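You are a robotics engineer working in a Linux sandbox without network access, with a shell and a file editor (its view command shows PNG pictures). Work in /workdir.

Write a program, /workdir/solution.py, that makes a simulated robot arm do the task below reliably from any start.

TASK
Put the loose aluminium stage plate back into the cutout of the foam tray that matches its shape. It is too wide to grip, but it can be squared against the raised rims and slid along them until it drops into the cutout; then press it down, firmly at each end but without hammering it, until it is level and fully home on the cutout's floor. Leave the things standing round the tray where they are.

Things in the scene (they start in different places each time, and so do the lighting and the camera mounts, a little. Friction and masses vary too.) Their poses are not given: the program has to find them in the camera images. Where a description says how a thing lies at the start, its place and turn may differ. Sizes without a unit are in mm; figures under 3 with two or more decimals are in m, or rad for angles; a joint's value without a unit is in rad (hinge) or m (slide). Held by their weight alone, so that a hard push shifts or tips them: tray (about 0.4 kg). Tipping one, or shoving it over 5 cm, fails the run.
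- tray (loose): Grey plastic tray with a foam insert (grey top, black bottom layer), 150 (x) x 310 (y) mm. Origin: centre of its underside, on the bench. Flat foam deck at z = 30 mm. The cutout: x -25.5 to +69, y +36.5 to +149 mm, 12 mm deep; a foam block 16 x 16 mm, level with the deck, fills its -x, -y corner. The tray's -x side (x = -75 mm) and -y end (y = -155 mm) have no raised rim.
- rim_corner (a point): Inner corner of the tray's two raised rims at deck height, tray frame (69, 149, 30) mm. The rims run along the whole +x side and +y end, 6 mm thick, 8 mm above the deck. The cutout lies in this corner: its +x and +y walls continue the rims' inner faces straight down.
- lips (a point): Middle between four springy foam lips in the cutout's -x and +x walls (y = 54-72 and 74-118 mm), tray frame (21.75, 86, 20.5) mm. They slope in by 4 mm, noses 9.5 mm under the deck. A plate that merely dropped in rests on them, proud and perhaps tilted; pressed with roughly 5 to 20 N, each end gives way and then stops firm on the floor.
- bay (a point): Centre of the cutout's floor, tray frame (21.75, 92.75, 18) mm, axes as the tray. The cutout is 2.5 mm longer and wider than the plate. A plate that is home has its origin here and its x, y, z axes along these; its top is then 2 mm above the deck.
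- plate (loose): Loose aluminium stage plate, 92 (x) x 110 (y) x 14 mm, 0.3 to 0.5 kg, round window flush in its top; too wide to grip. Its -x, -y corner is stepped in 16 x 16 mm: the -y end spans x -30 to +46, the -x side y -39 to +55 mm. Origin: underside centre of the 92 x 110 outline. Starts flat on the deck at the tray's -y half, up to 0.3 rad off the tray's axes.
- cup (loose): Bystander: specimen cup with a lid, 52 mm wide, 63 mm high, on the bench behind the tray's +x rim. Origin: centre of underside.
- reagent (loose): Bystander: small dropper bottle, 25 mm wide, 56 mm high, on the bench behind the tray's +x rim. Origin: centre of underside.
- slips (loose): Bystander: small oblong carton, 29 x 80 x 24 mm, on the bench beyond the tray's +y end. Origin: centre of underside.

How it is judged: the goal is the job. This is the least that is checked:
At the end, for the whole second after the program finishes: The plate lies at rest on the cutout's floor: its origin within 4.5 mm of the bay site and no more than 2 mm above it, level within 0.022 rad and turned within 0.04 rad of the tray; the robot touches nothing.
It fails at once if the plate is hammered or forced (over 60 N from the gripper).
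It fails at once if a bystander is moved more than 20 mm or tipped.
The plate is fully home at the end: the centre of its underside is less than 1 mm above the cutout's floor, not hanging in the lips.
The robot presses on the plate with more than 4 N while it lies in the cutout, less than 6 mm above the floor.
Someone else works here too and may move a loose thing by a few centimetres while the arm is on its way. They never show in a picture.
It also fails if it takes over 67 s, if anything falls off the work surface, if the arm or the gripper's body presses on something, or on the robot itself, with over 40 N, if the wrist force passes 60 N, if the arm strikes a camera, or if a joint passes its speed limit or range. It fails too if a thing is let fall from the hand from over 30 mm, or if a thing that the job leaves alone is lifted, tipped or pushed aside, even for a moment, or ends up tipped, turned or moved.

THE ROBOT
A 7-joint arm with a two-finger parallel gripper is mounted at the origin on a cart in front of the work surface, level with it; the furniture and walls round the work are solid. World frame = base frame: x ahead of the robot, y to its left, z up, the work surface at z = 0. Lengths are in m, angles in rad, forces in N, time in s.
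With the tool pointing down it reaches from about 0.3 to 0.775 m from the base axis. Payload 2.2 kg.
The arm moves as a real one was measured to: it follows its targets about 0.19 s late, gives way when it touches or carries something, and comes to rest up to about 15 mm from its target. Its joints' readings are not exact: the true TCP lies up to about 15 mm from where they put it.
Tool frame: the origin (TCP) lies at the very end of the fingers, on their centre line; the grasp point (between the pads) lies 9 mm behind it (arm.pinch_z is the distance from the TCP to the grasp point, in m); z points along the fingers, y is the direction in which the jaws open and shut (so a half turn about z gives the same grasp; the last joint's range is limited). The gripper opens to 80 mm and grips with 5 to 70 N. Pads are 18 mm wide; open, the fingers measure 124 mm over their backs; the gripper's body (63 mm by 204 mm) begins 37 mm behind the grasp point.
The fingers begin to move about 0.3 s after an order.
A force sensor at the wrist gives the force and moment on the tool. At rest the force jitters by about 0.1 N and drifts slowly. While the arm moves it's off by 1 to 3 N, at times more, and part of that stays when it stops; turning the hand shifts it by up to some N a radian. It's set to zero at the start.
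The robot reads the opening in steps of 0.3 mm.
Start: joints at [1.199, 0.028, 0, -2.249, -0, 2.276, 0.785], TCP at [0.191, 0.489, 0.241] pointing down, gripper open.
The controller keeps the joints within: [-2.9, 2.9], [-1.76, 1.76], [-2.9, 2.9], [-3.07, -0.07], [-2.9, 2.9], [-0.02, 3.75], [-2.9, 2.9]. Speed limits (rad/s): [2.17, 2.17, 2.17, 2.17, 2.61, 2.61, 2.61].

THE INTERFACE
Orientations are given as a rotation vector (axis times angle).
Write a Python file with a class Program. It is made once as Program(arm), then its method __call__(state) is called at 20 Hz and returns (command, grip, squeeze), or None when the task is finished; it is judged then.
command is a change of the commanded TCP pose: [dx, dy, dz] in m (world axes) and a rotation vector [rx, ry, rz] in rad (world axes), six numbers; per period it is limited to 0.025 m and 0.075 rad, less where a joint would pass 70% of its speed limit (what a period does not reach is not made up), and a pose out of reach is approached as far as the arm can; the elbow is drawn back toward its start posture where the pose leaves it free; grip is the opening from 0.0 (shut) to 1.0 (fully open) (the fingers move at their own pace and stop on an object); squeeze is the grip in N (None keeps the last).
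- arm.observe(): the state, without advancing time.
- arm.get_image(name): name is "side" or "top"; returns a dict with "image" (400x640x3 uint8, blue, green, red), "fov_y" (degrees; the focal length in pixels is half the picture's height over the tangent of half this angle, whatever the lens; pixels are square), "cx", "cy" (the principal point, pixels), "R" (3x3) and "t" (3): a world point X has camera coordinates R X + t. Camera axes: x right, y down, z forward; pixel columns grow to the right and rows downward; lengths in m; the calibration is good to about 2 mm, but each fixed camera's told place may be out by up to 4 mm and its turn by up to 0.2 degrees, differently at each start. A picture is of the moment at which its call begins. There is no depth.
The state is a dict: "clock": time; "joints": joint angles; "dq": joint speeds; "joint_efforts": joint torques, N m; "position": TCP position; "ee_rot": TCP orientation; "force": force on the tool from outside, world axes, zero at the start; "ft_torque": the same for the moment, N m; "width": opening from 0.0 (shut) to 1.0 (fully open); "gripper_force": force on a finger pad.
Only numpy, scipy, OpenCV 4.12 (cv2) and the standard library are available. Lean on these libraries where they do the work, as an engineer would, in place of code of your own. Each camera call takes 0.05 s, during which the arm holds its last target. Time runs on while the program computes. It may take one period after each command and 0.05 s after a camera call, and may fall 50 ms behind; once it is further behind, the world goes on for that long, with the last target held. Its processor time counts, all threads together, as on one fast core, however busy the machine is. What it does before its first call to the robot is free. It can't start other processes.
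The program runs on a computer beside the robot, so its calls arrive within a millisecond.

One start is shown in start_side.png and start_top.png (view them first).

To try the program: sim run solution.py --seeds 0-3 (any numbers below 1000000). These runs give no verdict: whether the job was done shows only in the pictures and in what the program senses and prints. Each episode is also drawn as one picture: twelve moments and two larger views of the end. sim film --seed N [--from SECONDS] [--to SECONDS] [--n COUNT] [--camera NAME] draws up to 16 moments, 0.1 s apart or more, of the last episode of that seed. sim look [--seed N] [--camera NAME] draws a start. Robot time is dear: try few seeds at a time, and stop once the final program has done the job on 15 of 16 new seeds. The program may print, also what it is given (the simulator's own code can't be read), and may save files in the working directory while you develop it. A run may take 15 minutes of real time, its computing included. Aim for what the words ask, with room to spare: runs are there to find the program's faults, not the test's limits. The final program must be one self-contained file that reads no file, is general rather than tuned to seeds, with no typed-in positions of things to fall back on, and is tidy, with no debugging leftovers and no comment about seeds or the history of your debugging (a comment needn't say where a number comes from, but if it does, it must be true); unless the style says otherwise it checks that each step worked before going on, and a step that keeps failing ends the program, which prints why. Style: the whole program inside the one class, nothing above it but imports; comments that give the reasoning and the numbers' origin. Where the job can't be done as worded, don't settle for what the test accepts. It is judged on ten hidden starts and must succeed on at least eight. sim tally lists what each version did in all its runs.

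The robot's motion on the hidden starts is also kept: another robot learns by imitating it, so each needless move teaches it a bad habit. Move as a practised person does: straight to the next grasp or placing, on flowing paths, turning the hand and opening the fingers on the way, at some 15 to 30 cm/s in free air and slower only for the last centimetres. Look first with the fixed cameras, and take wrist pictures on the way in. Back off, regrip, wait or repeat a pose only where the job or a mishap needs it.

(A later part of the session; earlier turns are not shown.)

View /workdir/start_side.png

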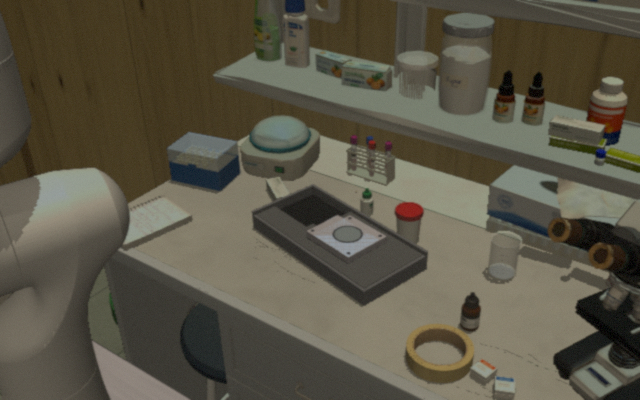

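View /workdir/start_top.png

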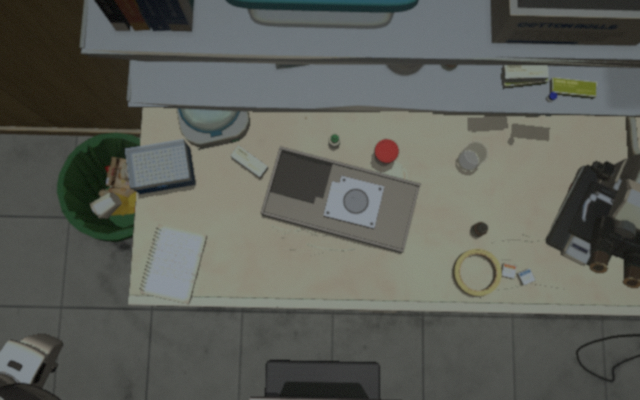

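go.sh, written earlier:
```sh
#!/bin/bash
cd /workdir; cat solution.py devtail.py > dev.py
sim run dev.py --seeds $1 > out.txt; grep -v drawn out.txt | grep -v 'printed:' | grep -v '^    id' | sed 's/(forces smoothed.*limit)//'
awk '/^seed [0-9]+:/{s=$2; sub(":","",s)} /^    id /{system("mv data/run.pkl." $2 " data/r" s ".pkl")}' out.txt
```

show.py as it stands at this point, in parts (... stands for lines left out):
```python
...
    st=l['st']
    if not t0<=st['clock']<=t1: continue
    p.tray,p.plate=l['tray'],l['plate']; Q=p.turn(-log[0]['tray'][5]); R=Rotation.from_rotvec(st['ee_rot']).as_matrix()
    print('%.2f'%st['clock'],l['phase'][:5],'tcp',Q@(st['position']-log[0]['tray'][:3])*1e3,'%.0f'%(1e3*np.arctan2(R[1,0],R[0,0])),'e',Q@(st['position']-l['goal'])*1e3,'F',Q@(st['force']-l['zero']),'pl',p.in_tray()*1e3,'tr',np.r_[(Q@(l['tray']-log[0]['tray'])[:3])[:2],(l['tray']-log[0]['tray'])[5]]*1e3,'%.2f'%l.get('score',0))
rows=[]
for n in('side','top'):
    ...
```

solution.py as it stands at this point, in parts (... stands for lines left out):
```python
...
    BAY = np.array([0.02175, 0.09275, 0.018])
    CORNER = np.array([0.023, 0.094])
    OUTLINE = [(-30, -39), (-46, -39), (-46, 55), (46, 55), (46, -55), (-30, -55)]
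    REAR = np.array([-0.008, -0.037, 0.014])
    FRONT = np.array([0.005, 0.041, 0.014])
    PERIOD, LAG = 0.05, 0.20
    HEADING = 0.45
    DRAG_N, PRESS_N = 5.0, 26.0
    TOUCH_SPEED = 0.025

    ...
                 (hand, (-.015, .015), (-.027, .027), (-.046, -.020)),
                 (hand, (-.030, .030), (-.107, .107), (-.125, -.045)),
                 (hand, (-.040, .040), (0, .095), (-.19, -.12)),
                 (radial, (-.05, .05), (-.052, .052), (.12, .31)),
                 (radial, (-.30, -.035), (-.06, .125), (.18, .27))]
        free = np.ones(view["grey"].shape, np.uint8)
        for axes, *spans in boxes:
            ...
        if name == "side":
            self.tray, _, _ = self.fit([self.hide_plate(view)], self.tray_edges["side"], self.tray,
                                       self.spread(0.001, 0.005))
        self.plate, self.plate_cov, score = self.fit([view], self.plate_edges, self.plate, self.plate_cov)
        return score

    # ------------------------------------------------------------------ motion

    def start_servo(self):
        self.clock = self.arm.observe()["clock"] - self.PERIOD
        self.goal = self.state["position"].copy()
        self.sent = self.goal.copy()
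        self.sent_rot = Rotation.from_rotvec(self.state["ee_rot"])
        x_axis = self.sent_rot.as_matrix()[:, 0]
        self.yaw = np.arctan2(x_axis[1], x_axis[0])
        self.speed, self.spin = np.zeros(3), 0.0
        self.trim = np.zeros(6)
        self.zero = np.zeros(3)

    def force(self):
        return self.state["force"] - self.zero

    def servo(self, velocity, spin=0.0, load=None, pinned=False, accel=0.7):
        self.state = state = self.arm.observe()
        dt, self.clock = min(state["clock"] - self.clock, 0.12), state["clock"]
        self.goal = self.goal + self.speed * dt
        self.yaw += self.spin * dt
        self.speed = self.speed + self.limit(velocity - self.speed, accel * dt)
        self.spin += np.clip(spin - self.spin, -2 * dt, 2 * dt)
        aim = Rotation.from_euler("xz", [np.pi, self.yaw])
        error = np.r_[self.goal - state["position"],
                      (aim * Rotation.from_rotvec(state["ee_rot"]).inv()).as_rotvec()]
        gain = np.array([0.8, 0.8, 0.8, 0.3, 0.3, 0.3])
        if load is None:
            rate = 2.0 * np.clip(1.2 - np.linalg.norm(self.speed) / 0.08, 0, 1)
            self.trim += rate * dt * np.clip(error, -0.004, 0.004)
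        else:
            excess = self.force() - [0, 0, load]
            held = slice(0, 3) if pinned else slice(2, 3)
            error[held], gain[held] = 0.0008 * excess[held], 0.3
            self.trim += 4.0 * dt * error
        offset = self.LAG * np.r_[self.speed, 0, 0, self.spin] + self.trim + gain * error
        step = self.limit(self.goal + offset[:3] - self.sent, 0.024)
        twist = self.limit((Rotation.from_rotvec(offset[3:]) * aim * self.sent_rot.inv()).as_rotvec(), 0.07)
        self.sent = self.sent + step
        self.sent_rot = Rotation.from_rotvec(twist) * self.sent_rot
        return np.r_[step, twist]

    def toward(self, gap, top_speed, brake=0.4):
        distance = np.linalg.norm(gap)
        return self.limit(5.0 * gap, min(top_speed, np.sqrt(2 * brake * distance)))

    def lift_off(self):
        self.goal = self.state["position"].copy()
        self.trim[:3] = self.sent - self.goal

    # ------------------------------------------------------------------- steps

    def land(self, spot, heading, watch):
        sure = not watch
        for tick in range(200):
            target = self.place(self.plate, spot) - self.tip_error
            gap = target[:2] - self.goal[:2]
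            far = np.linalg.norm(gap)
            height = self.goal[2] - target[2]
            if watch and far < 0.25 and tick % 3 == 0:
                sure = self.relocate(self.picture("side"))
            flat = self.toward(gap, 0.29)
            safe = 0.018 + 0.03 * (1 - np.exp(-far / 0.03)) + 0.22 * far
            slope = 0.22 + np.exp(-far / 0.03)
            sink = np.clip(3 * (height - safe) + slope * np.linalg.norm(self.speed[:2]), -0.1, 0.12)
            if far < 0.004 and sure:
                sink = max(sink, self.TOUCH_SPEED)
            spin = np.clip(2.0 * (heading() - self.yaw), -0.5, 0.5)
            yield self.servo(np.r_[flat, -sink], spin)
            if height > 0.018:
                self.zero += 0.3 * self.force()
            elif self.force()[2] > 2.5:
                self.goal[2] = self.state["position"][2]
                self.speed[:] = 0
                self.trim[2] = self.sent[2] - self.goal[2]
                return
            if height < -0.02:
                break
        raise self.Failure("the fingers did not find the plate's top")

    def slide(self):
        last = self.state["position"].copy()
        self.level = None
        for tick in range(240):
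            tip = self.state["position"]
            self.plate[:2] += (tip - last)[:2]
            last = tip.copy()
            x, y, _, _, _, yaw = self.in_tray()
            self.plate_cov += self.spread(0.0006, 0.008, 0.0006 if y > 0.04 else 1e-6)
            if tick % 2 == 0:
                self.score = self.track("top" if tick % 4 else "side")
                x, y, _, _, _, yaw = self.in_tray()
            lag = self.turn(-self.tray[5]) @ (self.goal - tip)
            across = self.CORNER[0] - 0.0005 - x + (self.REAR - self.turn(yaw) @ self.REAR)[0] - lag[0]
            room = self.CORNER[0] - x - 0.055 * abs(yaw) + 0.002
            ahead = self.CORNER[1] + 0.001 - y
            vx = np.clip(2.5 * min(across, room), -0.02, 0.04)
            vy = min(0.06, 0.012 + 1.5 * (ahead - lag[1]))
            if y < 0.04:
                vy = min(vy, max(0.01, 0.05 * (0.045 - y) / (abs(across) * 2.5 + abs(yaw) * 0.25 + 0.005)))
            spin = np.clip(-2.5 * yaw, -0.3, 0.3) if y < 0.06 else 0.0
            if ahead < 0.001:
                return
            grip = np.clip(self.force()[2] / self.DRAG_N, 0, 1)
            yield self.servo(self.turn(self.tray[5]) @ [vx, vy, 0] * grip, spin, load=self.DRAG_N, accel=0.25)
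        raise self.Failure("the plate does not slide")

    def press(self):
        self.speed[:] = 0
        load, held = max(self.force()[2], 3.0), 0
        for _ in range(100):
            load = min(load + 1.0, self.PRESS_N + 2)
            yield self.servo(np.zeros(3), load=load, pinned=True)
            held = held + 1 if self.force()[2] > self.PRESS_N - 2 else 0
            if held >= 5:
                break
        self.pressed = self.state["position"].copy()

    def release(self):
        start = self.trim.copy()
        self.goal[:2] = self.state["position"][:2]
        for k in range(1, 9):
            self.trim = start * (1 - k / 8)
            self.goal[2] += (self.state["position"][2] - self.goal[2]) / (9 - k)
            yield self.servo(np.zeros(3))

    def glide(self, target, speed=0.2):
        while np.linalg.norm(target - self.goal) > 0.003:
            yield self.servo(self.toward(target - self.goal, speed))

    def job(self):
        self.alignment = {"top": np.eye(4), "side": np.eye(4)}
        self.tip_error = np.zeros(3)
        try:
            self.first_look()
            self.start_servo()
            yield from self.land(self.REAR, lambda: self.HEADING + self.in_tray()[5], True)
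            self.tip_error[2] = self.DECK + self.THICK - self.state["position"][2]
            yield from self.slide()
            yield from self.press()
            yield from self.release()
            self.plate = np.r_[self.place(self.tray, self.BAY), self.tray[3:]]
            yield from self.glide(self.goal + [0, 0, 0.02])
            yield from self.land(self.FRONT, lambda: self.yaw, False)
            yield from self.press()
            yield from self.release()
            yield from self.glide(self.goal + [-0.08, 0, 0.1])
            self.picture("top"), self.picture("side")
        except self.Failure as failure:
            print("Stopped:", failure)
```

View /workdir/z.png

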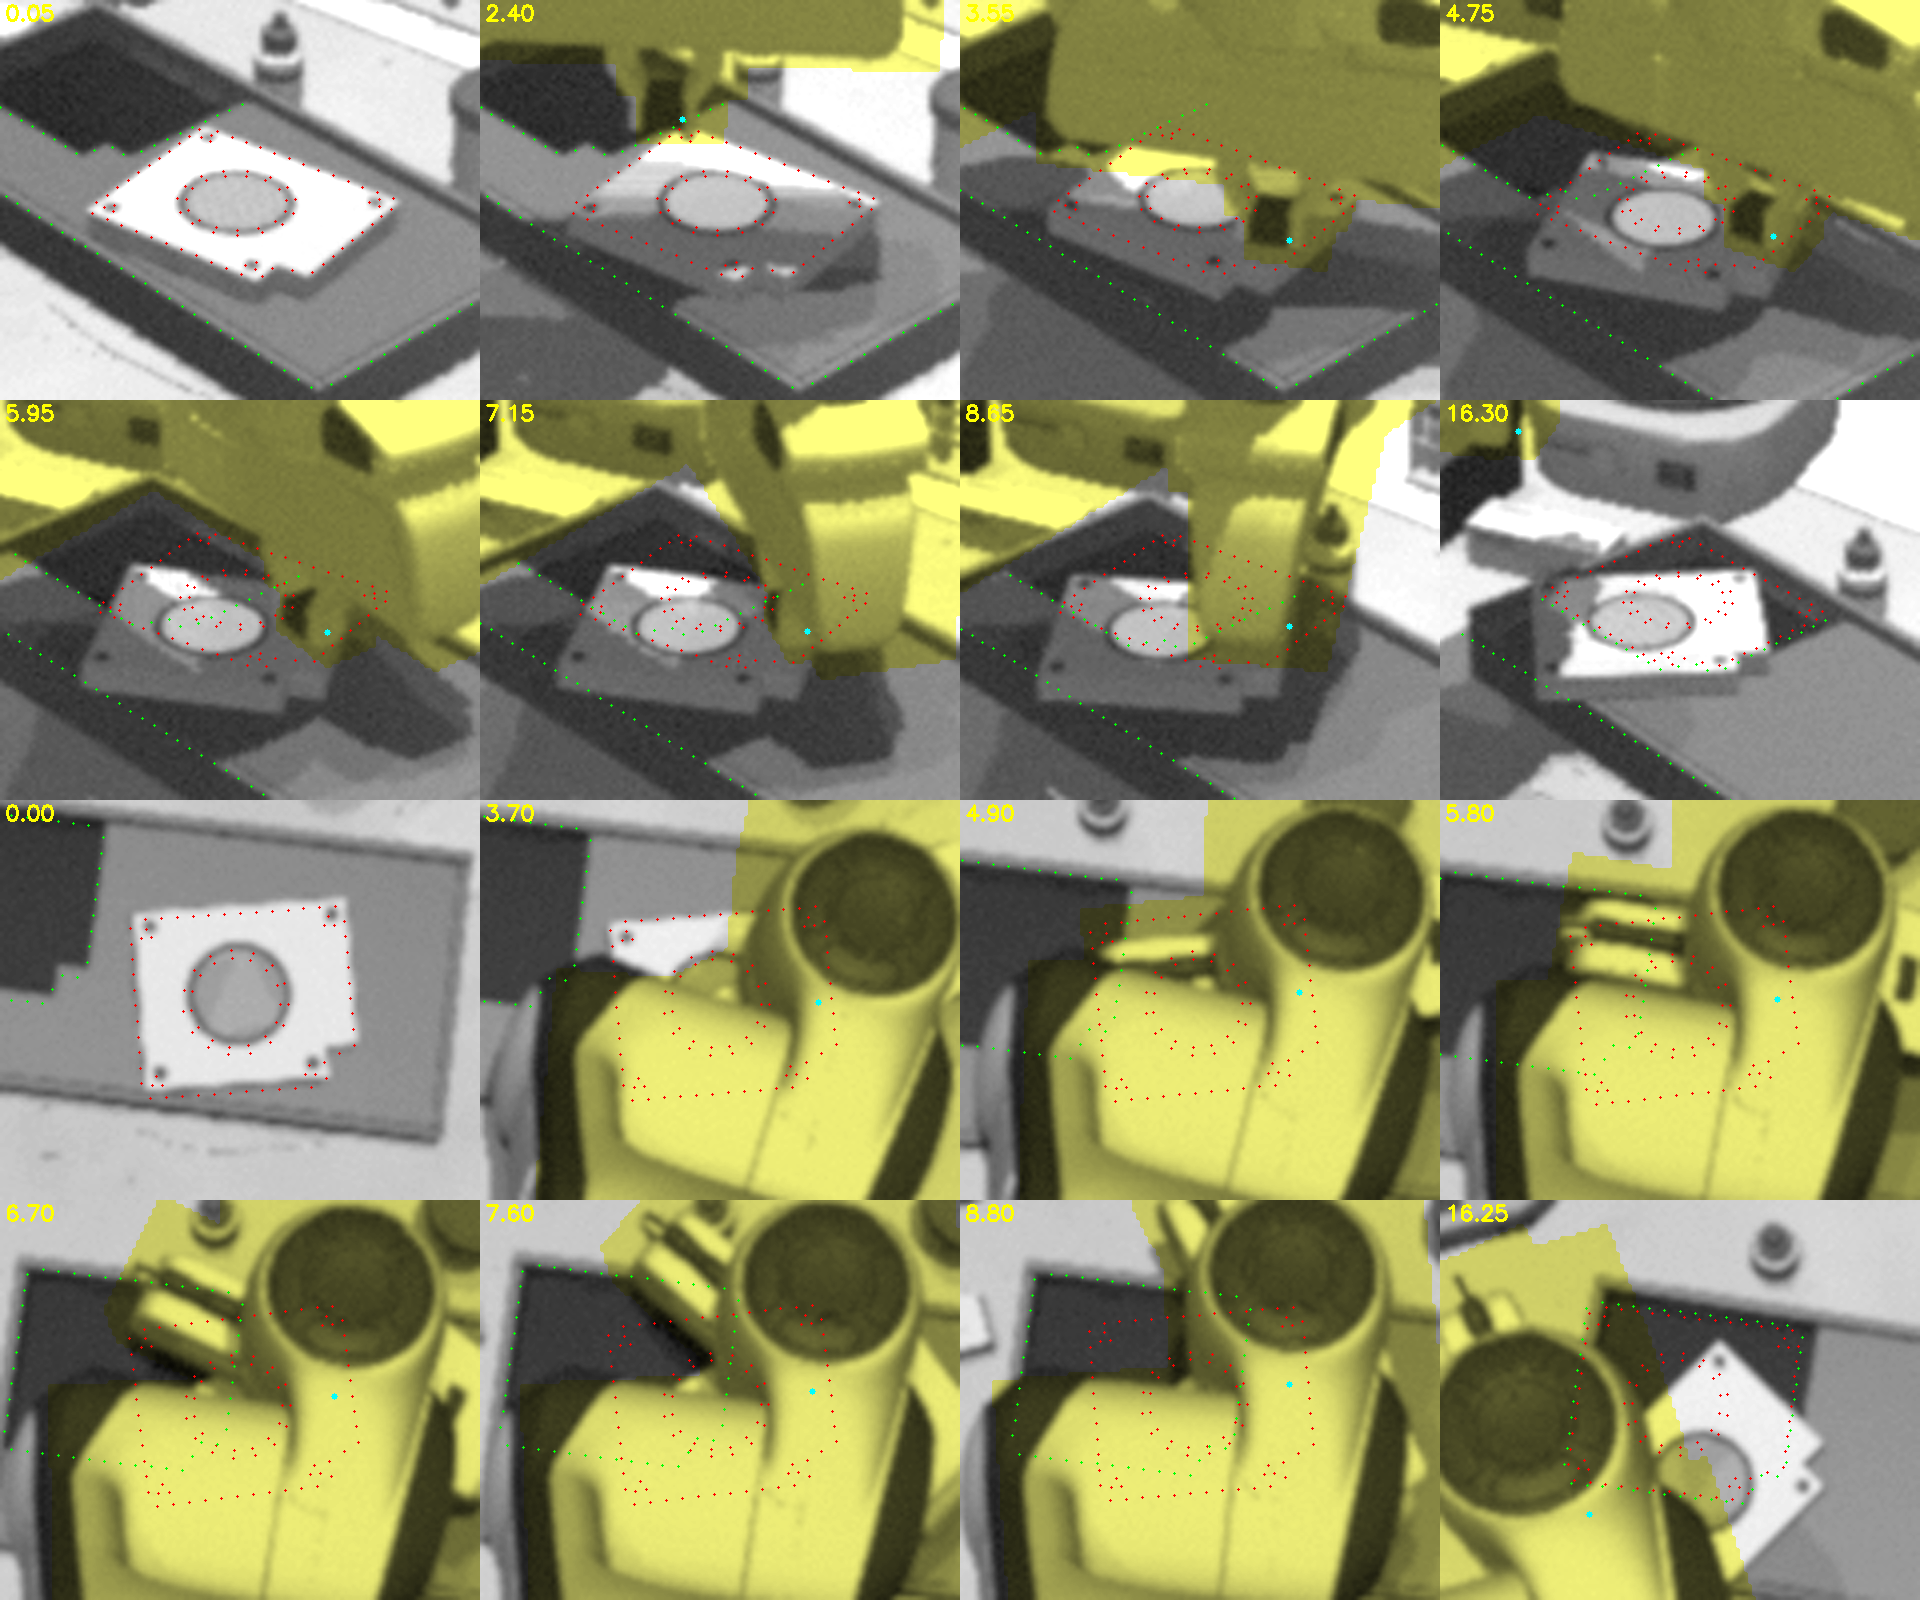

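```bash
cd /workdir; cat > ed.py <<'E'
s=open('solution.py').read()
i=s.index("    # ------------------------------------------------------------------ motion")
s=s[:i]+'''    # ------------------------------------------------------------------ motion

    def start_servo(self):
        self.state = self.arm.observe()
        self.started = self.clock = self.state["clock"] - self.PERIOD
        self.goal = self.state["position"].copy()
        self.sent = self.goal.copy()
        self.trail = np.tile(self.goal, (3, 1))
        self.first_rot = self.sent_rot = Rotation.from_rotvec(self.state["ee_rot"])
        self.speed, self.zero, self.trim = np.zeros(3), np.zeros(3), np.zeros(6)

    def force(self):
        return self.state["force"] - self.zero

    def tip(self):
        hand = Rotation.from_rotvec(self.state["ee_rot"])
        return self.state["position"] + hand.apply(self.HEEL) + self.tip_error

    def servo(self, velocity, load=None, pinned=False, accel=0.7):
        self.state = state = self.arm.observe()
        dt, self.clock = min(state["clock"] - self.clock, 0.12), state["clock"]
        ahead = self.goal
        for stage in self.trail:
            stage += (ahead - stage) * dt / (dt + self.LAG / 3)
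            ahead = stage
        self.speed = self.speed + self.limit(velocity - self.speed, accel * dt)
        self.goal = self.goal + self.speed * dt
        u = min((self.clock - self.started) / 2.0, 1.0)
        aim = self.first_rot * (self.first_rot.inv() * self.WORKING) ** (u * u * (3 - 2 * u))
        twist = (aim * Rotation.from_rotvec(state["ee_rot"]).inv()).as_rotvec()
        error = np.r_[self.trail[-1] - state["position"], twist * (u == 1)]
        gain = np.array([0.5, 0.5, 0.5, 0.2, 0.2, 0.2])
        if load is None:
            rate = 3.0 * np.clip(1.3 - np.linalg.norm(self.speed) / 0.1, 0.15, 1)
            error[:3] = np.clip(error[:3], -0.006, 0.006)
        else:
            rate = 4.0
            held = slice(0, 3) if pinned else slice(2, 3)
            error[held] = 0.0012 * np.clip(self.force() - [0, 0, load], -5, 5)[held]
        self.trim += rate * dt * error
        offset = self.trim + gain * error
        step = self.limit(self.goal + offset[:3] - self.sent, 0.024)
        twist = self.limit((Rotation.from_rotvec(offset[3:]) * aim * self.sent_rot.inv()).as_rotvec(), 0.07)
        self.sent = self.sent + step
        self.sent_rot = Rotation.from_rotvec(twist) * self.sent_rot
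        return np.r_[step, twist]

    def toward(self, gap, top_speed, brake=0.4):
        distance = np.linalg.norm(gap)
        return self.limit(6.0 * gap, min(top_speed, np.sqrt(2 * brake * distance)))

    def rebase(self):
        self.trim[:3] += self.goal - self.state["position"]
        self.goal = self.state["position"].copy()
        self.trail[:] = self.goal
        self.speed = np.zeros(3)

    # ------------------------------------------------------------------- steps

    def land(self, spot, margin, watch):
        sure = not watch
        heel = self.WORKING.apply(self.HEEL)
        for tick in range(200):
            target = self.place(self.plate, spot) - self.tip_error - heel
            gap = target[:2] - self.goal[:2]
            far = np.linalg.norm(gap)
            height = self.goal[2] - target[2]
            if watch and far < 0.2 and tick % 3 == 0:
                sure = self.relocate(self.picture("side"))
            bend = margin * np.exp(-far / 0.02)
            safe = 2 * margin - bend + 0.22 * far * watch
            slope = 0.22 * watch + bend / 0.02
            sink = np.clip(5 * (height - safe) + slope * np.linalg.norm(self.speed[:2]), -0.12, 0.12)
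            if far < 0.004 and sure:
                sink = max(sink, self.TOUCH_SPEED)
            flat = self.toward(gap, 0.28 if height > margin / 2 else 0.02)
            yield self.servo(np.r_[flat, -sink])
            if self.state["position"][2] - target[2] > margin:
                self.zero += 0.3 * self.force() * (far < 0.03)
            elif self.force()[2] > 2.5 and far < 0.01:
                self.rebase()
                return
            if height < -0.025:
                break
        raise self.Failure("the fingers did not find the plate's top")

    def slide(self):
        last, pictures = self.tip(), itertools.cycle(["top", "side", "top"])
        going = False
        for tick in range(240):
            tip = self.tip()
            move, lever = (tip - last) * [1, 1, 0], (self.plate[:3] - tip) * [1, 1, 0]
            swing = np.r_[-lever[1], lever[0], 0, 0, 0, 1]
            self.plate[:3] += move
            self.plate += swing * np.cross(move, lever)[2] / 0.07 ** 2
            last = tip
            x, y, _, _, _, yaw = self.in_tray()
            self.plate_cov += self.spread(0.0005, 0.002, 0.0006 if y > 0.04 else 1e-6) + np.outer(swing, swing) * 0.02 ** 2
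            if tick % 2 == 1:
                self.score = self.track(next(pictures))
                x, y, _, _, _, yaw = self.in_tray()
            axes = self.turn(self.tray[5])
            lag = axes.T @ (self.goal - self.state["position"])
            lever = axes.T @ (self.plate[:3] - tip) * [1, 1, 0]
            across = self.CORNER[0] - 0.0005 - x + (lever - self.turn(-yaw) @ lever)[0]
            ahead = self.CORNER[1] - y
            heading = lever / np.linalg.norm(lever)
            steer = np.clip(-0.25 * yaw, -0.04, 0.04)
            vx, vy = 0.045 * heading[:2] + steer * np.array([heading[1], -heading[0]])
            vx = min(vx, 4.0 * (across - lag[0]))
            cruise = 0.06 * np.clip(1.2 - abs(across) / 0.015, 0, 1)
            vy = min(max(vy, cruise, 0.015), max(0.012, 2.5 * (ahead - lag[1])))
            if ahead < 0.001:
                return
            going = going or self.force()[2] > 0.6 * self.DRAG_N and tick > 1
            yield self.servo(axes @ [vx, vy, 0] * going, load=self.DRAG_N, accel=0.25)
        raise self.Failure("the plate does not slide")

    def press(self):
        self.rebase()
        load, held = max(self.force()[2], 3.0), 0
        for _ in range(100):
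            rise = min(1.25, self.PRESS_N - load)
            load += rise
            self.trim[2] -= 0.0012 * rise
            yield self.servo(np.zeros(3), load=load, pinned=True)
            held = held + 1 if self.force()[2] > self.PRESS_N - 2 else 0
            if held >= 5:
                break
        self.pressed = self.tip()

    def release(self):
        self.rebase()
        start = self.trim.copy()
        for k in range(1, 9):
            self.trim = start * (1 - k / 8)
            yield self.servo(np.zeros(3))

    def glide(self, target, speed=0.2):
        while np.linalg.norm(target - self.goal) > 0.003:
            yield self.servo(self.toward(target - self.goal, speed))

    def job(self):
        self.alignment = {"top": np.eye(4), "side": np.eye(4)}
        self.tip_error = np.zeros(3)
        try:
            self.first_look()
            self.start_servo()
            yield from self.land(self.REAR, 0.018, True)
            self.tip_error[2] += self.DECK + self.THICK - self.tip()[2]
            yield from self.slide()
            yield from self.press()
            self.picture("top"), self.picture("side")
            yield from self.release()
            self.plate = np.r_[self.place(self.tray, self.BAY), self.tray[3:]]
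            yield from self.land(self.FRONT, 0.012, False)
            yield from self.press()
            yield from self.release()
            yield from self.glide(self.goal + [-0.05, 0, 0.08])
            self.picture("top"), self.picture("side")
        except self.Failure as failure:
            print("Stopped:", failure)
'''
s=s.replace("REAR = np.array([-0.008, -0.037, 0.014])","REAR = np.array([-0.022, -0.028, 0.014])")
s=s.replace("FRONT = np.array([0.005, 0.041, 0.014])","FRONT = np.array([0.008, 0.036, 0.014])")
s=s.replace("    HEADING = 0.45\n","    WORKING = Rotation.from_euler(\"xyz\", [np.pi, -0.35, 0.2])\n    HEEL = np.array([-0.008, 0.0, 0.0])\n")
s=s.replace("0.05, 0.20","0.05, 0.19").replace("5.0, 26.0","4.5, 27.0")
s=s.replace('''                 (radial, (-.05, .05), (-.052, .052), (.12, .31)),
                 (radial, (-.30, -.035), (-.06, .125), (.18, .27))]''','''                 (hand, (-.048, .048), (-.05, .05), (-.31, -.12)),
                 (radial, (-.35, -.10), (-.06, .125), (.13, .25))]''')
s=s.replace("self.fit([view], self.plate_edges, self.plate, self.plate_cov)","self.fit([view], self.plate_edges, self.plate, self.plate_cov, (4, 2, 1.5))")
open('solution.py','w').write(s)
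E
python3 ed.py; sed -i "s/'%.0f'%(1e3\*np.arctan2(R\[1,0\],R\[0,0\]))/'%.0f'%(1e3*np.arcsin(R[2,0]))/" show.py;  ./go.sh 7; python3 show.py 7 2 1.7 30
```

View /workdir/z.png

```text
seed 7: ran (15.0 s, 0.05 s of it while the program computed)
  peaks : {'wrist_N': 27.65, 'joint_speed': 0.56}
1 run
1.75 land tcp [-199.1  136.4  149.6] 276 e [-41.5  47.9  19.8] F [ 0.5 -1.2  1.2] pl [-13.7 -45.9  30.    0.   -0.  195.5] tr [0. 0. 0.] 0.00
1.85 land tcp [-181.9  114.8  144.4] 299 e [-42.3  47.8  20.8] F [-0.4 -1.2  0.5] pl [-13.7 -45.9  30.    0.   -0.  195.5] tr [0. 0. 0.] 0.00
2.00 land tcp [-158.7   82.4  133.8] 324 e [-46.1  47.6  19.5] F [ 1.2 -0.5 -0.3] pl [-13.7 -45.8  30.   -0.    0.  194. ] tr [-0.  -0.1  0.3] 0.00
2.10 land tcp [-145.4   63.3  126.8] 330 e [-50.8  50.   18.6] F [ 0.1 -1.8 -0.4] pl [-13.7 -45.8  30.   -0.    0.  194. ] tr [-0.  -0.1  0.3] 0.00
2.25 land tcp [-130.8   46.7  119.7] 333 e [-62.6  65.1  21.1] F [-0.7 -0.6  0. ] pl [-13.7 -45.8  30.   -0.    0.  192.8] tr [-0.  -0.   1.4] 0.00
2.40 land tcp [-118.5   33.7  115.3] 333 e [-72.4  78.5  26. ] F [-0.7  0.8  0.4] pl [-13.7 -45.7  30.   -0.    0.  193. ] tr [-0.1 -0.1  1.5] 0.00
2.50 land tcp [-108.8   21.2  112. ] 333 e [-73.8  79.4  30.4] F [0.5 0.2 0.1] pl [-13.7 -45.7  30.   -0.    0.  193. ] tr [-0.1 -0.1  1.5] 0.00
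2.65 land tcp [-91.7  -1.9 105.4] 333 e [-68.7  70.5  36.1] F [ 0.2 -0.7  0.4] pl [-13.7 -45.7  30.   -0.    0.  191.7] tr [-0.1 -0.1  2.7] 0.00
2.80 land tcp [-76.4 -22.   95.5] 335 e [-55.8  53.3  37.8] F [-0.4 -0.5 -0.1] pl [-13.7 -45.6  30.   -0.    0.  191. ] tr [-0.2 -0.2  3.1] 0.00
2.90 land tcp [-68.7 -30.9  86.8] 335 e [-48.3  44.6  32. ] F [-0.4 -0.6 -0.4] pl [-13.7 -45.6  30.   -0.    0.  191. ] tr [-0.2 -0.2  3.1] 0.00
3.05 land tcp [-63.5 -32.9  73.5] 339 e [-43.2  42.6  22.4] F [-0.1  0.4 -0.5] pl [-13.2 -45.4  30.   -0.    0.  186.7] tr [-0.1 -0.2  3.8] 0.00
3.20 land tcp [-60.9 -31.9  63.7] 342 e [-40.8  43.5  16.3] F [-0.2  0.3  0.3] pl [-13.2 -45.6  30.   -0.    0.  186.1] tr [-0.1 -0.2  2.5] 0.00
3.30 land tcp [-58.7 -32.9  59.1] 345 e [-38.7  42.5  14.2] F [-0.3  0.4  0.4] pl [-13.2 -45.6  30.   -0.    0.  186.1] tr [-0.1 -0.2  2.5] 0.00
3.45 land tcp [-55.1 -36.8  53.3] 349 e [-34.9  38.6  12.2] F [-0.2  0.1  0.9] pl [-13.7 -45.6  30.   -0.    0.  190.4] tr [-0.1 -0.2  2.9] 0.00
3.60 land tcp [-51.9 -39.8  47.7] 352 e [-31.6  35.8  10.3] F [-5.1  0.6 11.3] pl [-13.1 -45.6  30.   -0.    0.  187.2] tr [ 0.  -0.3  2.3] 0.00
3.75 slide tcp [-47.3 -40.6  47.9] 362 e [ 2.5 -0.6 -0.1] F [-2.6  0.2  7.2] pl [-10.1 -45.8  30.   -0.    0.  205.6] tr [ 0.  -0.3  2.3] 1.00
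3.90 slide tcp [-46.5 -40.5  47.9] 362 e [-0.2 -3.2 -0. ] F [-1.9 -1.1  7. ] pl [ -7.9 -45.8  30.   -0.    0.  216.3] tr [-0.  -0.3  1.8] 0.48
4.05 slide tcp [-46.2 -40.1  48. ] 363 e [-6.6 -7.9  0.1] F [-1.6 -1.   5.2] pl [ -7.9 -45.9  30.   -0.    0.  212.8] tr [-0.  -0.3  1.8] 1.00
4.20 slide tcp [-45.2 -36.9  48.2] 362 e [-13.  -10.    0.3] F [-1.8 -1.6  3.7] pl [ -7.2 -45.   30.   -0.    0.  191.2] tr [-0.  -0.3  1.8] 1.00
4.35 slide tcp [-40.5 -30.2  48.2] 357 e [-15.7  -7.7   0.3] F [-2.2 -0.6  4. ] pl [ -4.3 -41.7  30.   -0.    0.  138.3] tr [ 0.  -0.3  0.7] 0.52
4.50 slide tcp [-31.8 -23.3  48.3] 350 e [-12.3  -3.1   0.4] F [-2.   0.3  3.1] pl [  3.3 -37.7  30.   -0.    0.   61.9] tr [ 0.  -0.3  0.7] 1.00
4.65 slide tcp [-22.6 -19.9  48.3] 350 e [-5.3 -3.8  0.3] F [-1.8  0.5  4.5] pl [ 12.7 -34.9  30.   -0.    0.   14. ] tr [ 0.  -0.3  0.7] 1.00
4.80 slide tcp [-17.5 -19.4  48.3] 354 e [ -1.3 -11.4   0.3] F [-2.1 -0.2  5.8] pl [ 19.3 -34.1  30.   -0.    0.   -0. ] tr [ 0.1 -0.3  1.2] 0.56
4.95 slide tcp [-16.7 -17.4  48.3] 354 e [ -0.9 -18.4   0.4] F [-0.7 -1.6  4.5] pl [ 20.9 -33.5  30.   -0.    0.   -4.2] tr [ 0.1 -0.3  1.2] 1.00
5.10 slide tcp [-16.9  -9.7  48.2] 351 e [ -1.3 -19.7   0.2] F [-2.6 -2.   6.5] pl [ 20.7 -29.6  30.   -0.    0.  -35.3] tr [ 0.1 -0.3  1.2] 1.00
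5.25 slide tcp [-17.6   3.1  48.4] 347 e [ -1.9 -16.    0.5] F [-1.7 -1.9  4.4] pl [ 20.1 -19.   30.   -0.    0.  -57.1] tr [ 0.1 -0.2  0.7] 0.68
5.40 slide tcp [-18.2  15.2  48.5] 344 e [ -2.5 -12.9   0.6] F [-2.2 -1.1  3.8] pl [ 19.3  -6.4  30.   -0.    0.  -68.1] tr [ 0.1 -0.2  0.7] 1.00
5.55 slide tcp [-17.4  22.1  48.5] 346 e [ -1.6 -14.9   0.6] F [-2.9 -1.2  4.6] pl [ 19.6   2.4  30.   -0.    0.  -63.7] tr [ 0.1 -0.2  0.7] 1.00
5.70 slide tcp [-16.1  27.4  48.6] 348 e [ -0.2 -18.7   0.6] F [-2.2 -2.   4.2] pl [ 21.3   8.4  30.   -0.    0.  -52.4] tr [ 0.1 -0.3 -0.3] 0.56
5.85 slide tcp [-15.1  35.9  48.6] 351 e [  0.5 -19.1   0.7] F [-2.5 -2.1  4.9] pl [ 22.1  17.   30.   -0.    0.  -20. ] tr [ 0.1 -0.3 -0.3] 1.00
6.00 slide tcp [-15.1  48.1  48.7] 353 e [  0.2 -15.9   0.8] F [-1.8 -1.6  4.2] pl [ 22.4  28.6  30.   -0.    0.  -13.3] tr [ 0.1 -0.3 -0.3] 1.00
6.15 slide tcp [-15.5  59.4  48.8] 352 e [ -0.7 -13.6   0.8] F [-1.6 -0.7  4.3] pl [  19.2   35.3   30.    -0.     0.  -130. ] tr [ 0.2 -0.3 -1.1] 0.09
6.30 slide tcp [-15.1  67.5  48.4] 351 e [ -0.5 -14.6   0.5] F [-2.7 -0.6  4.8] pl [ 20.8  48.3  30.1  -4.3   0.5 -77.9] tr [ 0.2 -0.3 -1.1] 0.53
6.45 slide tcp [-15.   74.   47.8] 348 e [ -0.6 -17.1  -0.1] F [-1.7 -1.   3.8] pl [ 21.7  56.3  29.8 -15.1  -1.9   1.4] tr [ 0.2 -0.3 -1.1] 0.98
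6.60 slide tcp [-14.9  81.6  47.2] 347 e [ -0.4 -16.3  -0.7] F [-1.5 -1.5  3.6] pl [ 21.6  61.7  31.1 -49.7 -18.9 -29.9] tr [ 0.1 -0.2 -0.8] 0.53
6.75 slide tcp [-14.9  91.8  46. ] 347 e [ -0.7 -10.8  -1.9] F [-1.9 -1.2  2.6] pl [ 21.6  71.7  29.8 -56.1   3.4   0.7] tr [ 0.1 -0.2 -0.8] 1.00
6.90 slide tcp [-15.2 100.1  44.3] 348 e [-1.3 -5.9 -3.7] F [-2.2 -0.7  3.4] pl [ 20.8  80.   29.3 -86.4  10.1 -14.8] tr [ 0.1 -0.2 -0.8] 1.00
7.05 slide tcp [-14.2 102.5  43.8] 350 e [-0.5 -6.2 -4.2] F [-2.5 -0.9  3.9] pl [ 20.5  82.2  29.5 -86.1  22.2 -43.7] tr [ 0.2  0.3 -1.7] 0.41
7.20 slide tcp [-13.1 103.2  43.7] 351 e [ 0.7 -7.4 -4.2] F [-2.1 -1.6  4.2] pl [  22.3   82.6   28.8 -108.4   24.9  -41. ] tr [ 0.2  0.3 -1.7] 1.00
7.35 slide tcp [-12.5 105.8  43.6] 352 e [ 1.4 -6.6 -4.4] F [-1.3 -0.8  3.5] pl [  23.3   84.    28.5 -119.7   20.3  -43.4] tr [ 0.2  0.3 -1.7] 1.00
7.50 slide tcp [-12.7 111.1  43.3] 353 e [ 0.9 -3.2 -4.7] F [-0.7 -0.8  2.9] pl [  21.5   86.4   28.4 -114.8   14.5  -75.8] tr [ 0.7  1.  -6.4] 0.50
7.65 slide tcp [-13.8 115.3  40.4] 349 e [-0.1 -0.8 -7.5] F [0.  0.6 0.7] pl [  22.3   91.4   27.5 -124.8   29.   -46.1] tr [ 0.7  1.  -6.4] 1.00
7.80 slide tcp [-13.9 115.6  37.1] 345 e [  0.4  -2.3 -10.8] F [-0.4  0.4  1.5] pl [  22.9   92.4   27.6 -114.7   20.2  -34.4] tr [ 0.7  1.  -6.4] 0.98
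7.95 slide tcp [-13.7 115.6  36.3] 345 e [  0.7  -4.  -11.6] F [-2.5 -1.   5. ] pl [ 22.2  91.   26.1 -83.2  41.1 -52.5] tr [  1.    1.2 -10.2] 0.56
8.10 slide tcp [-13.8 115.8  36.4] 345 e [  0.7  -5.6 -11.5] F [-1.  -1.6  3.2] pl [ 22.9  92.6  25.4 -72.4  24.7 -19.8] tr [  1.    1.2 -10.2] 1.00
8.25 slide tcp [-13.8 116.9  36.4] 346 e [  0.8  -6.3 -11.5] F [-0.3 -2.6  3.3] pl [ 23.2  92.8  25.1 -66.9   7.1 -19.5] tr [  1.    1.2 -10.2] 1.00
8.35 press tcp [-13.4 118.6  36.4] 347 e [0.2 0.9 0. ] F [ 0.3 -2.6  3.2] pl [ 23.   93.4  25.1 -66.9   7.1 -33.3] tr [  1.    1.2 -10.2] 1.00
8.45 press tcp [-13.1 120.3  36.3] 348 e [ 0.4  2.6 -0.1] F [-0.6 -2.   5.9] pl [ 23.   93.4  25.1 -66.9   7.1 -33.3] tr [  1.    1.2 -10.2] 1.00
8.55 press tcp [-13.1 120.3  36. ] 348 e [ 0.5  2.6 -0.4] F [-1.7 -2.6  9.1] pl [ 23.   93.4  25.1 -66.9   7.1 -33.3] tr [  1.    1.2 -10.2] 1.00
8.65 press tcp [-13.1 120.3  35.9] 348 e [ 0.5  2.7 -0.5] F [-3.1 -3.1 11.3] pl [ 23.   93.4  25.1 -66.9   7.1 -33.3] tr [  1.    1.2 -10.2] 1.00
8.75 press tcp [-12.8 120.4  35.8] 351 e [ 0.8  2.8 -0.6] F [-4.2 -2.7 13.9] pl [ 23.   93.4  25.1 -66.9   7.1 -33.3] tr [  1.    1.2 -10.2] 1.00
8.85 press tcp [-12.5 120.5  35.6] 358 e [ 1.   2.9 -0.8] F [-4.6 -2.1 16.6] pl [ 23.   93.4  25.1 -66.9   7.1 -33.3] tr [  1.    1.2 -10.2] 1.00
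8.95 press tcp [-12.7 120.5  35.6] 365 e [ 0.9  2.9 -0.8] F [-3.9 -2.  18.2] pl [ 23.   93.4  25.1 -66.9   7.1 -33.3] tr [  1.    1.2 -10.2] 1.00
9.05 press tcp [-12.8 120.6  35.4] 370 e [ 0.8  2.9 -1. ] F [-4.1 -1.8 21. ] pl [ 23.   93.4  25.1 -66.9   7.1 -33.3] tr [  1.    1.2 -10.2] 1.00
9.15 press tcp [-12.9 120.6  35.3] 372 e [ 0.7  2.9 -1.1] F [-4.2 -2.1 23.1] pl [ 23.   93.4  25.1 -66.9   7.1 -33.3] tr [  1.    1.2 -10.2] 1.00
9.25 press tcp [-12.9 120.5  35.2] 371 e [ 0.7  2.9 -1.2] F [-4.4 -1.9 25.3] pl [ 23.   93.4  25.1 -66.9   7.1 -33.3] tr [  1.    1.2 -10.2] 1.00
9.35 press tcp [-12.9 120.5  35.1] 371 e [ 0.6  2.8 -1.3] F [-4.4 -1.9 27.1] pl [ 23.   93.4  25.1 -66.9   7.1 -33.3] tr [  1.    1.2 -10.2] 1.00
9.55 relea tcp [-13.  120.5  35.1] 371 e [-0. -0. -0.] F [-3.6 -1.7 27.8] pl [ 23.   93.4  25.1 -66.9   7.1 -33.3] tr [  1.    1.2 -10.2] 1.00
9.65 relea tcp [-13.  120.5  35.1] 371 e [-0.   0.1  0. ] F [-2.9 -2.6 27. ] pl [ 23.   93.4  25.1 -66.9   7.1 -33.3] tr [  1.    1.2 -10.2] 1.00
9.75 relea tcp [-13.1 121.1  35.5] 372 e [-0.1  0.6  0.4] F [ 0.9 -6.5 18.1] pl [ 23.   93.4  25.1 -66.9   7.1 -33.3] tr [  1.    1.2 -10.2] 1.00
9.85 relea tcp [-14.9 124.8  35.9] 372 e [-1.9  4.4  0.8] F [ 2.8 -5.5 10.9] pl [ 23.   93.4  25.1 -66.9   7.1 -33.3] tr [  1.    1.2 -10.2] 1.00
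9.95 land tcp [-22.  136.1  36.4] 364 e [-9.3 15.6 -0.4] F [ 1.9 -3.6  4. ] pl [21.7 92.7 18.   0.   0.   0. ] tr [  1.    1.2 -10.2] 1.00
10.05 land tcp [-33.7 153.7  37.9] 354 e [-22.5  32.8  -7.1] F [-0.6  0.6 -0.4] pl [21.7 92.7 18.   0.   0.   0. ] tr [  1.    1.2 -10.2] 1.00
10.15 land tcp [-42.2 168.1  41.6] 349 e [-38.1  45.9 -11.8] F [-0.7 -0.5 -0.1] pl [21.7 92.7 18.   0.   0.   0. ] tr [  1.    1.2 -10.2] 1.00
10.25 land tcp [-43.5 173.4  48. ] 349 e [-52.2  48.5 -10.4] F [-1.   1.6 -0.1] pl [21.7 92.7 18.   0.   0.   0. ] tr [  1.    1.2 -10.2] 1.00
10.35 land tcp [-40.2 173.1  55.9] 348 e [-63.7  45.2  -1.2] F [-1.5  0.5 -0.4] pl [21.7 92.7 18.   0.   0.   0. ] tr [  1.    1.2 -10.2] 1.00
10.45 land tcp [-32.  172.2  63.8] 347 e [-64.8  42.4  11. ] F [-0.2  0.4  0.5] pl [21.7 92.7 18.   0.   0.   0. ] tr [  1.    1.2 -10.2] 1.00
10.55 land tcp [-20.3 171.8  69.5] 348 e [-57.6  41.1  19.5] F [ 0.1 -0.1  0.8] pl [21.7 92.7 18.   0.   0.   0. ] tr [  1.    1.2 -10.2] 1.00
10.65 land tcp [ -9.6 171.7  71.6] 350 e [-49.1  40.5  23.7] F [-0.1  0.5  0.5] pl [21.7 92.7 18.   0.   0.   0. ] tr [  1.    1.2 -10.2] 1.00
10.75 land tcp [ -1.9 171.3  69.1] 351 e [-42.4  39.9  23.7] F [-0.  -0.  -0.3] pl [21.7 92.7 18.   0.   0.   0. ] tr [  1.    1.2 -10.2] 1.00
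10.85 land tcp [  2.8 170.4  63.4] 349 e [-38.2  38.9  20.6] F [-0.   0.3 -0.1] pl [21.7 92.7 18.   0.   0.   0. ] tr [  1.    1.2 -10.2] 1.00
10.95 land tcp [  5.9 169.2  57.1] 344 e [-35.4  37.6  16.8] F [ 0.3 -0.  -0.6] pl [21.7 92.7 18.   0.   0.   0. ] tr [  1.    1.2 -10.2] 1.00
11.05 land tcp [  8.4 167.8  51.5] 339 e [-33.1  36.2  13.7] F [-0.1  0.1 -0.1] pl [21.7 92.7 18.   0.   0.   0. ] tr [  1.    1.2 -10.2] 1.00
11.15 land tcp [ 10.6 166.3  46.8] 335 e [-31.   34.7  11.4] F [-0.3 -0.3  0. ] pl [21.7 92.7 18.   0.   0.   0. ] tr [  1.    1.2 -10.2] 1.00
11.25 land tcp [ 12.5 164.7  42.5] 331 e [-29.1  33.1   9.6] F [-0.6 -0.3  0.3] pl [21.7 92.7 18.   0.   0.   0. ] tr [  1.    1.2 -10.2] 1.00
11.35 press tcp [ 14.8 164.3  40.9] 335 e [ 1.2 -0.  -0.1] F [-2.4 -0.6  5.3] pl [21.7 92.7 18.   0.   0.   0. ] tr [  1.    1.2 -10.2] 1.00
11.45 press tcp [ 16.1 164.4  40.9] 341 e [ 2.5  0.1 -0.1] F [-2.4 -2.2  6.2] pl [21.7 92.7 18.   0.   0.   0. ] tr [  1.    1.2 -10.2] 1.00
11.55 press tcp [ 17.  164.9  40.4] 350 e [ 3.4  0.6 -0.7] F [-3.2 -2.8  9.5] pl [21.7 92.7 18.   0.   0.   0. ] tr [  1.    1.2 -10.2] 1.00
11.65 press tcp [ 17.6 165.2  39.7] 360 e [ 4.   0.8 -1.3] F [-4.1 -2.5 13.3] pl [21.7 92.7 18.   0.   0.   0. ] tr [  1.    1.2 -10.2] 1.00
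11.75 press tcp [ 17.6 164.9  39. ] 367 e [ 4.   0.6 -2. ] F [-0.3 -1.9  9.3] pl [21.7 92.7 18.   0.   0.   0. ] tr [  1.    1.2 -10.2] 1.00
11.85 press tcp [ 17.5 164.7  37.9] 370 e [ 3.9  0.3 -3.1] F [-4.6 -2.5 17.6] pl [21.7 92.7 18.   0.   0.   0. ] tr [  1.    1.2 -10.2] 1.00
11.95 press tcp [ 17.5 164.6  37.9] 370 e [ 3.9  0.3 -3.2] F [-3.4 -1.4 18. ] pl [21.7 92.7 18.   0.   0.   0. ] tr [  1.    1.2 -10.2] 1.00
12.05 press tcp [ 17.4 164.6  37.7] 370 e [ 3.8  0.3 -3.3] F [-3.6 -1.8 21.1] pl [21.7 92.7 18.   0.   0.   0. ] tr [  1.    1.2 -10.2] 1.00
12.15 press tcp [ 17.3 164.6  37.6] 369 e [ 3.7  0.3 -3.5] F [-4.1 -2.1 24. ] pl [21.7 92.7 18.   0.   0.   0. ] tr [  1.    1.2 -10.2] 1.00
12.25 press tcp [ 17.3 164.6  37.5] 369 e [ 3.7  0.2 -3.6] F [-4.4 -2.1 26.1] pl [21.7 92.7 18.   0.   0.   0. ] tr [  1.    1.2 -10.2] 1.00
12.35 press tcp [ 17.2 164.5  37.5] 369 e [ 3.6  0.2 -3.6] F [-3.6 -1.9 25.9] pl [21.7 92.7 18.   0.   0.   0. ] tr [  1.    1.2 -10.2] 1.00
12.45 relea tcp [ 17.2 164.5  37.4] 369 e [-0. -0. -0.] F [-3.2 -1.5 26.1] pl [21.7 92.7 18.   0.   0.   0. ] tr [  1.    1.2 -10.2] 1.00
12.55 relea tcp [ 17.1 164.9  37.6] 369 e [-0.1  0.4  0.2] F [ 0.1 -5.4 21.2] pl [21.7 92.7 18.   0.   0.   0. ] tr [  1.    1.2 -10.2] 1.00
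12.65 relea tcp [ 16.9 165.7  38. ] 370 e [-0.4  1.2  0.6] F [ 2.6 -8.5 14.3] pl [21.7 92.7 18.   0.   0.   0. ] tr [  1.    1.2 -10.2] 1.00
12.75 relea tcp [ 13.6 169.8  38.5] 366 e [-3.6  5.3  1.1] F [  5.6 -16.7   8.5] pl [21.7 92.7 18.   0.   0.   0. ] tr [  1.    1.2 -10.2] 1.00
12.85 glide tcp [  8.  173.3  39.2] 354 e [-6.5  9.1 -2.7] F [  3.5 -13.1   0.1] pl [21.7 92.7 18.   0.   0.   0. ] tr [  1.    1.2 -10.2] 1.00
12.95 glide tcp [ -1.8 185.2  40.6] 345 e [ -9.9  21.9 -11.7] F [-1.1 -1.9 -0.8] pl [21.7 92.7 18.   0.   0.   0. ] tr [  1.    1.2 -10.2] 1.00
13.05 glide tcp [-11.4 204.4  46.1] 351 e [ -9.6  42.5 -22.1] F [-0.4  0.6 -0.4] pl [21.7 92.7 18.   0.   0.   0. ] tr [  1.    1.2 -10.2] 1.00
13.15 glide tcp [-19.4 216.1  54.2] 354 e [ -7.1  55.6 -30.8] F [-0.7  1.3 -0.5] pl [21.7 92.7 18.   0.   0.   0. ] tr [  1.    1.2 -10.2] 1.00
13.25 glide tcp [-25.6 218.   65.9] 355 e [ -4.7  58.7 -33. ] F [-0.1  0.7 -0.7] pl [21.7 92.7 18.   0.   0.   0. ] tr [  1.    1.2 -10.2] 1.00
13.35 glide tcp [-31.6 215.6  81.5] 354 e [ -4.7  57.2 -27.1] F [ 0.7 -0.8  0.1] pl [21.7 92.7 18.   0.   0.   0. ] tr [  1.    1.2 -10.2] 1.00
13.45 glide tcp [-38.7 213.2  98.3] 354 e [ -9.1  55.2 -14.8] F [ 0.5 -0.5  0.7] pl [21.7 92.7 18.   0.   0.   0. ] tr [  1.    1.2 -10.2] 1.00
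13.55 glide tcp [-46.3 211.4 112.1] 353 e [-15.3  53.5  -3.2] F [-0.3 -0.7  0.5] pl [21.7 92.7 18.   0.   0.   0. ] tr [  1.    1.2 -10.2] 1.00
```

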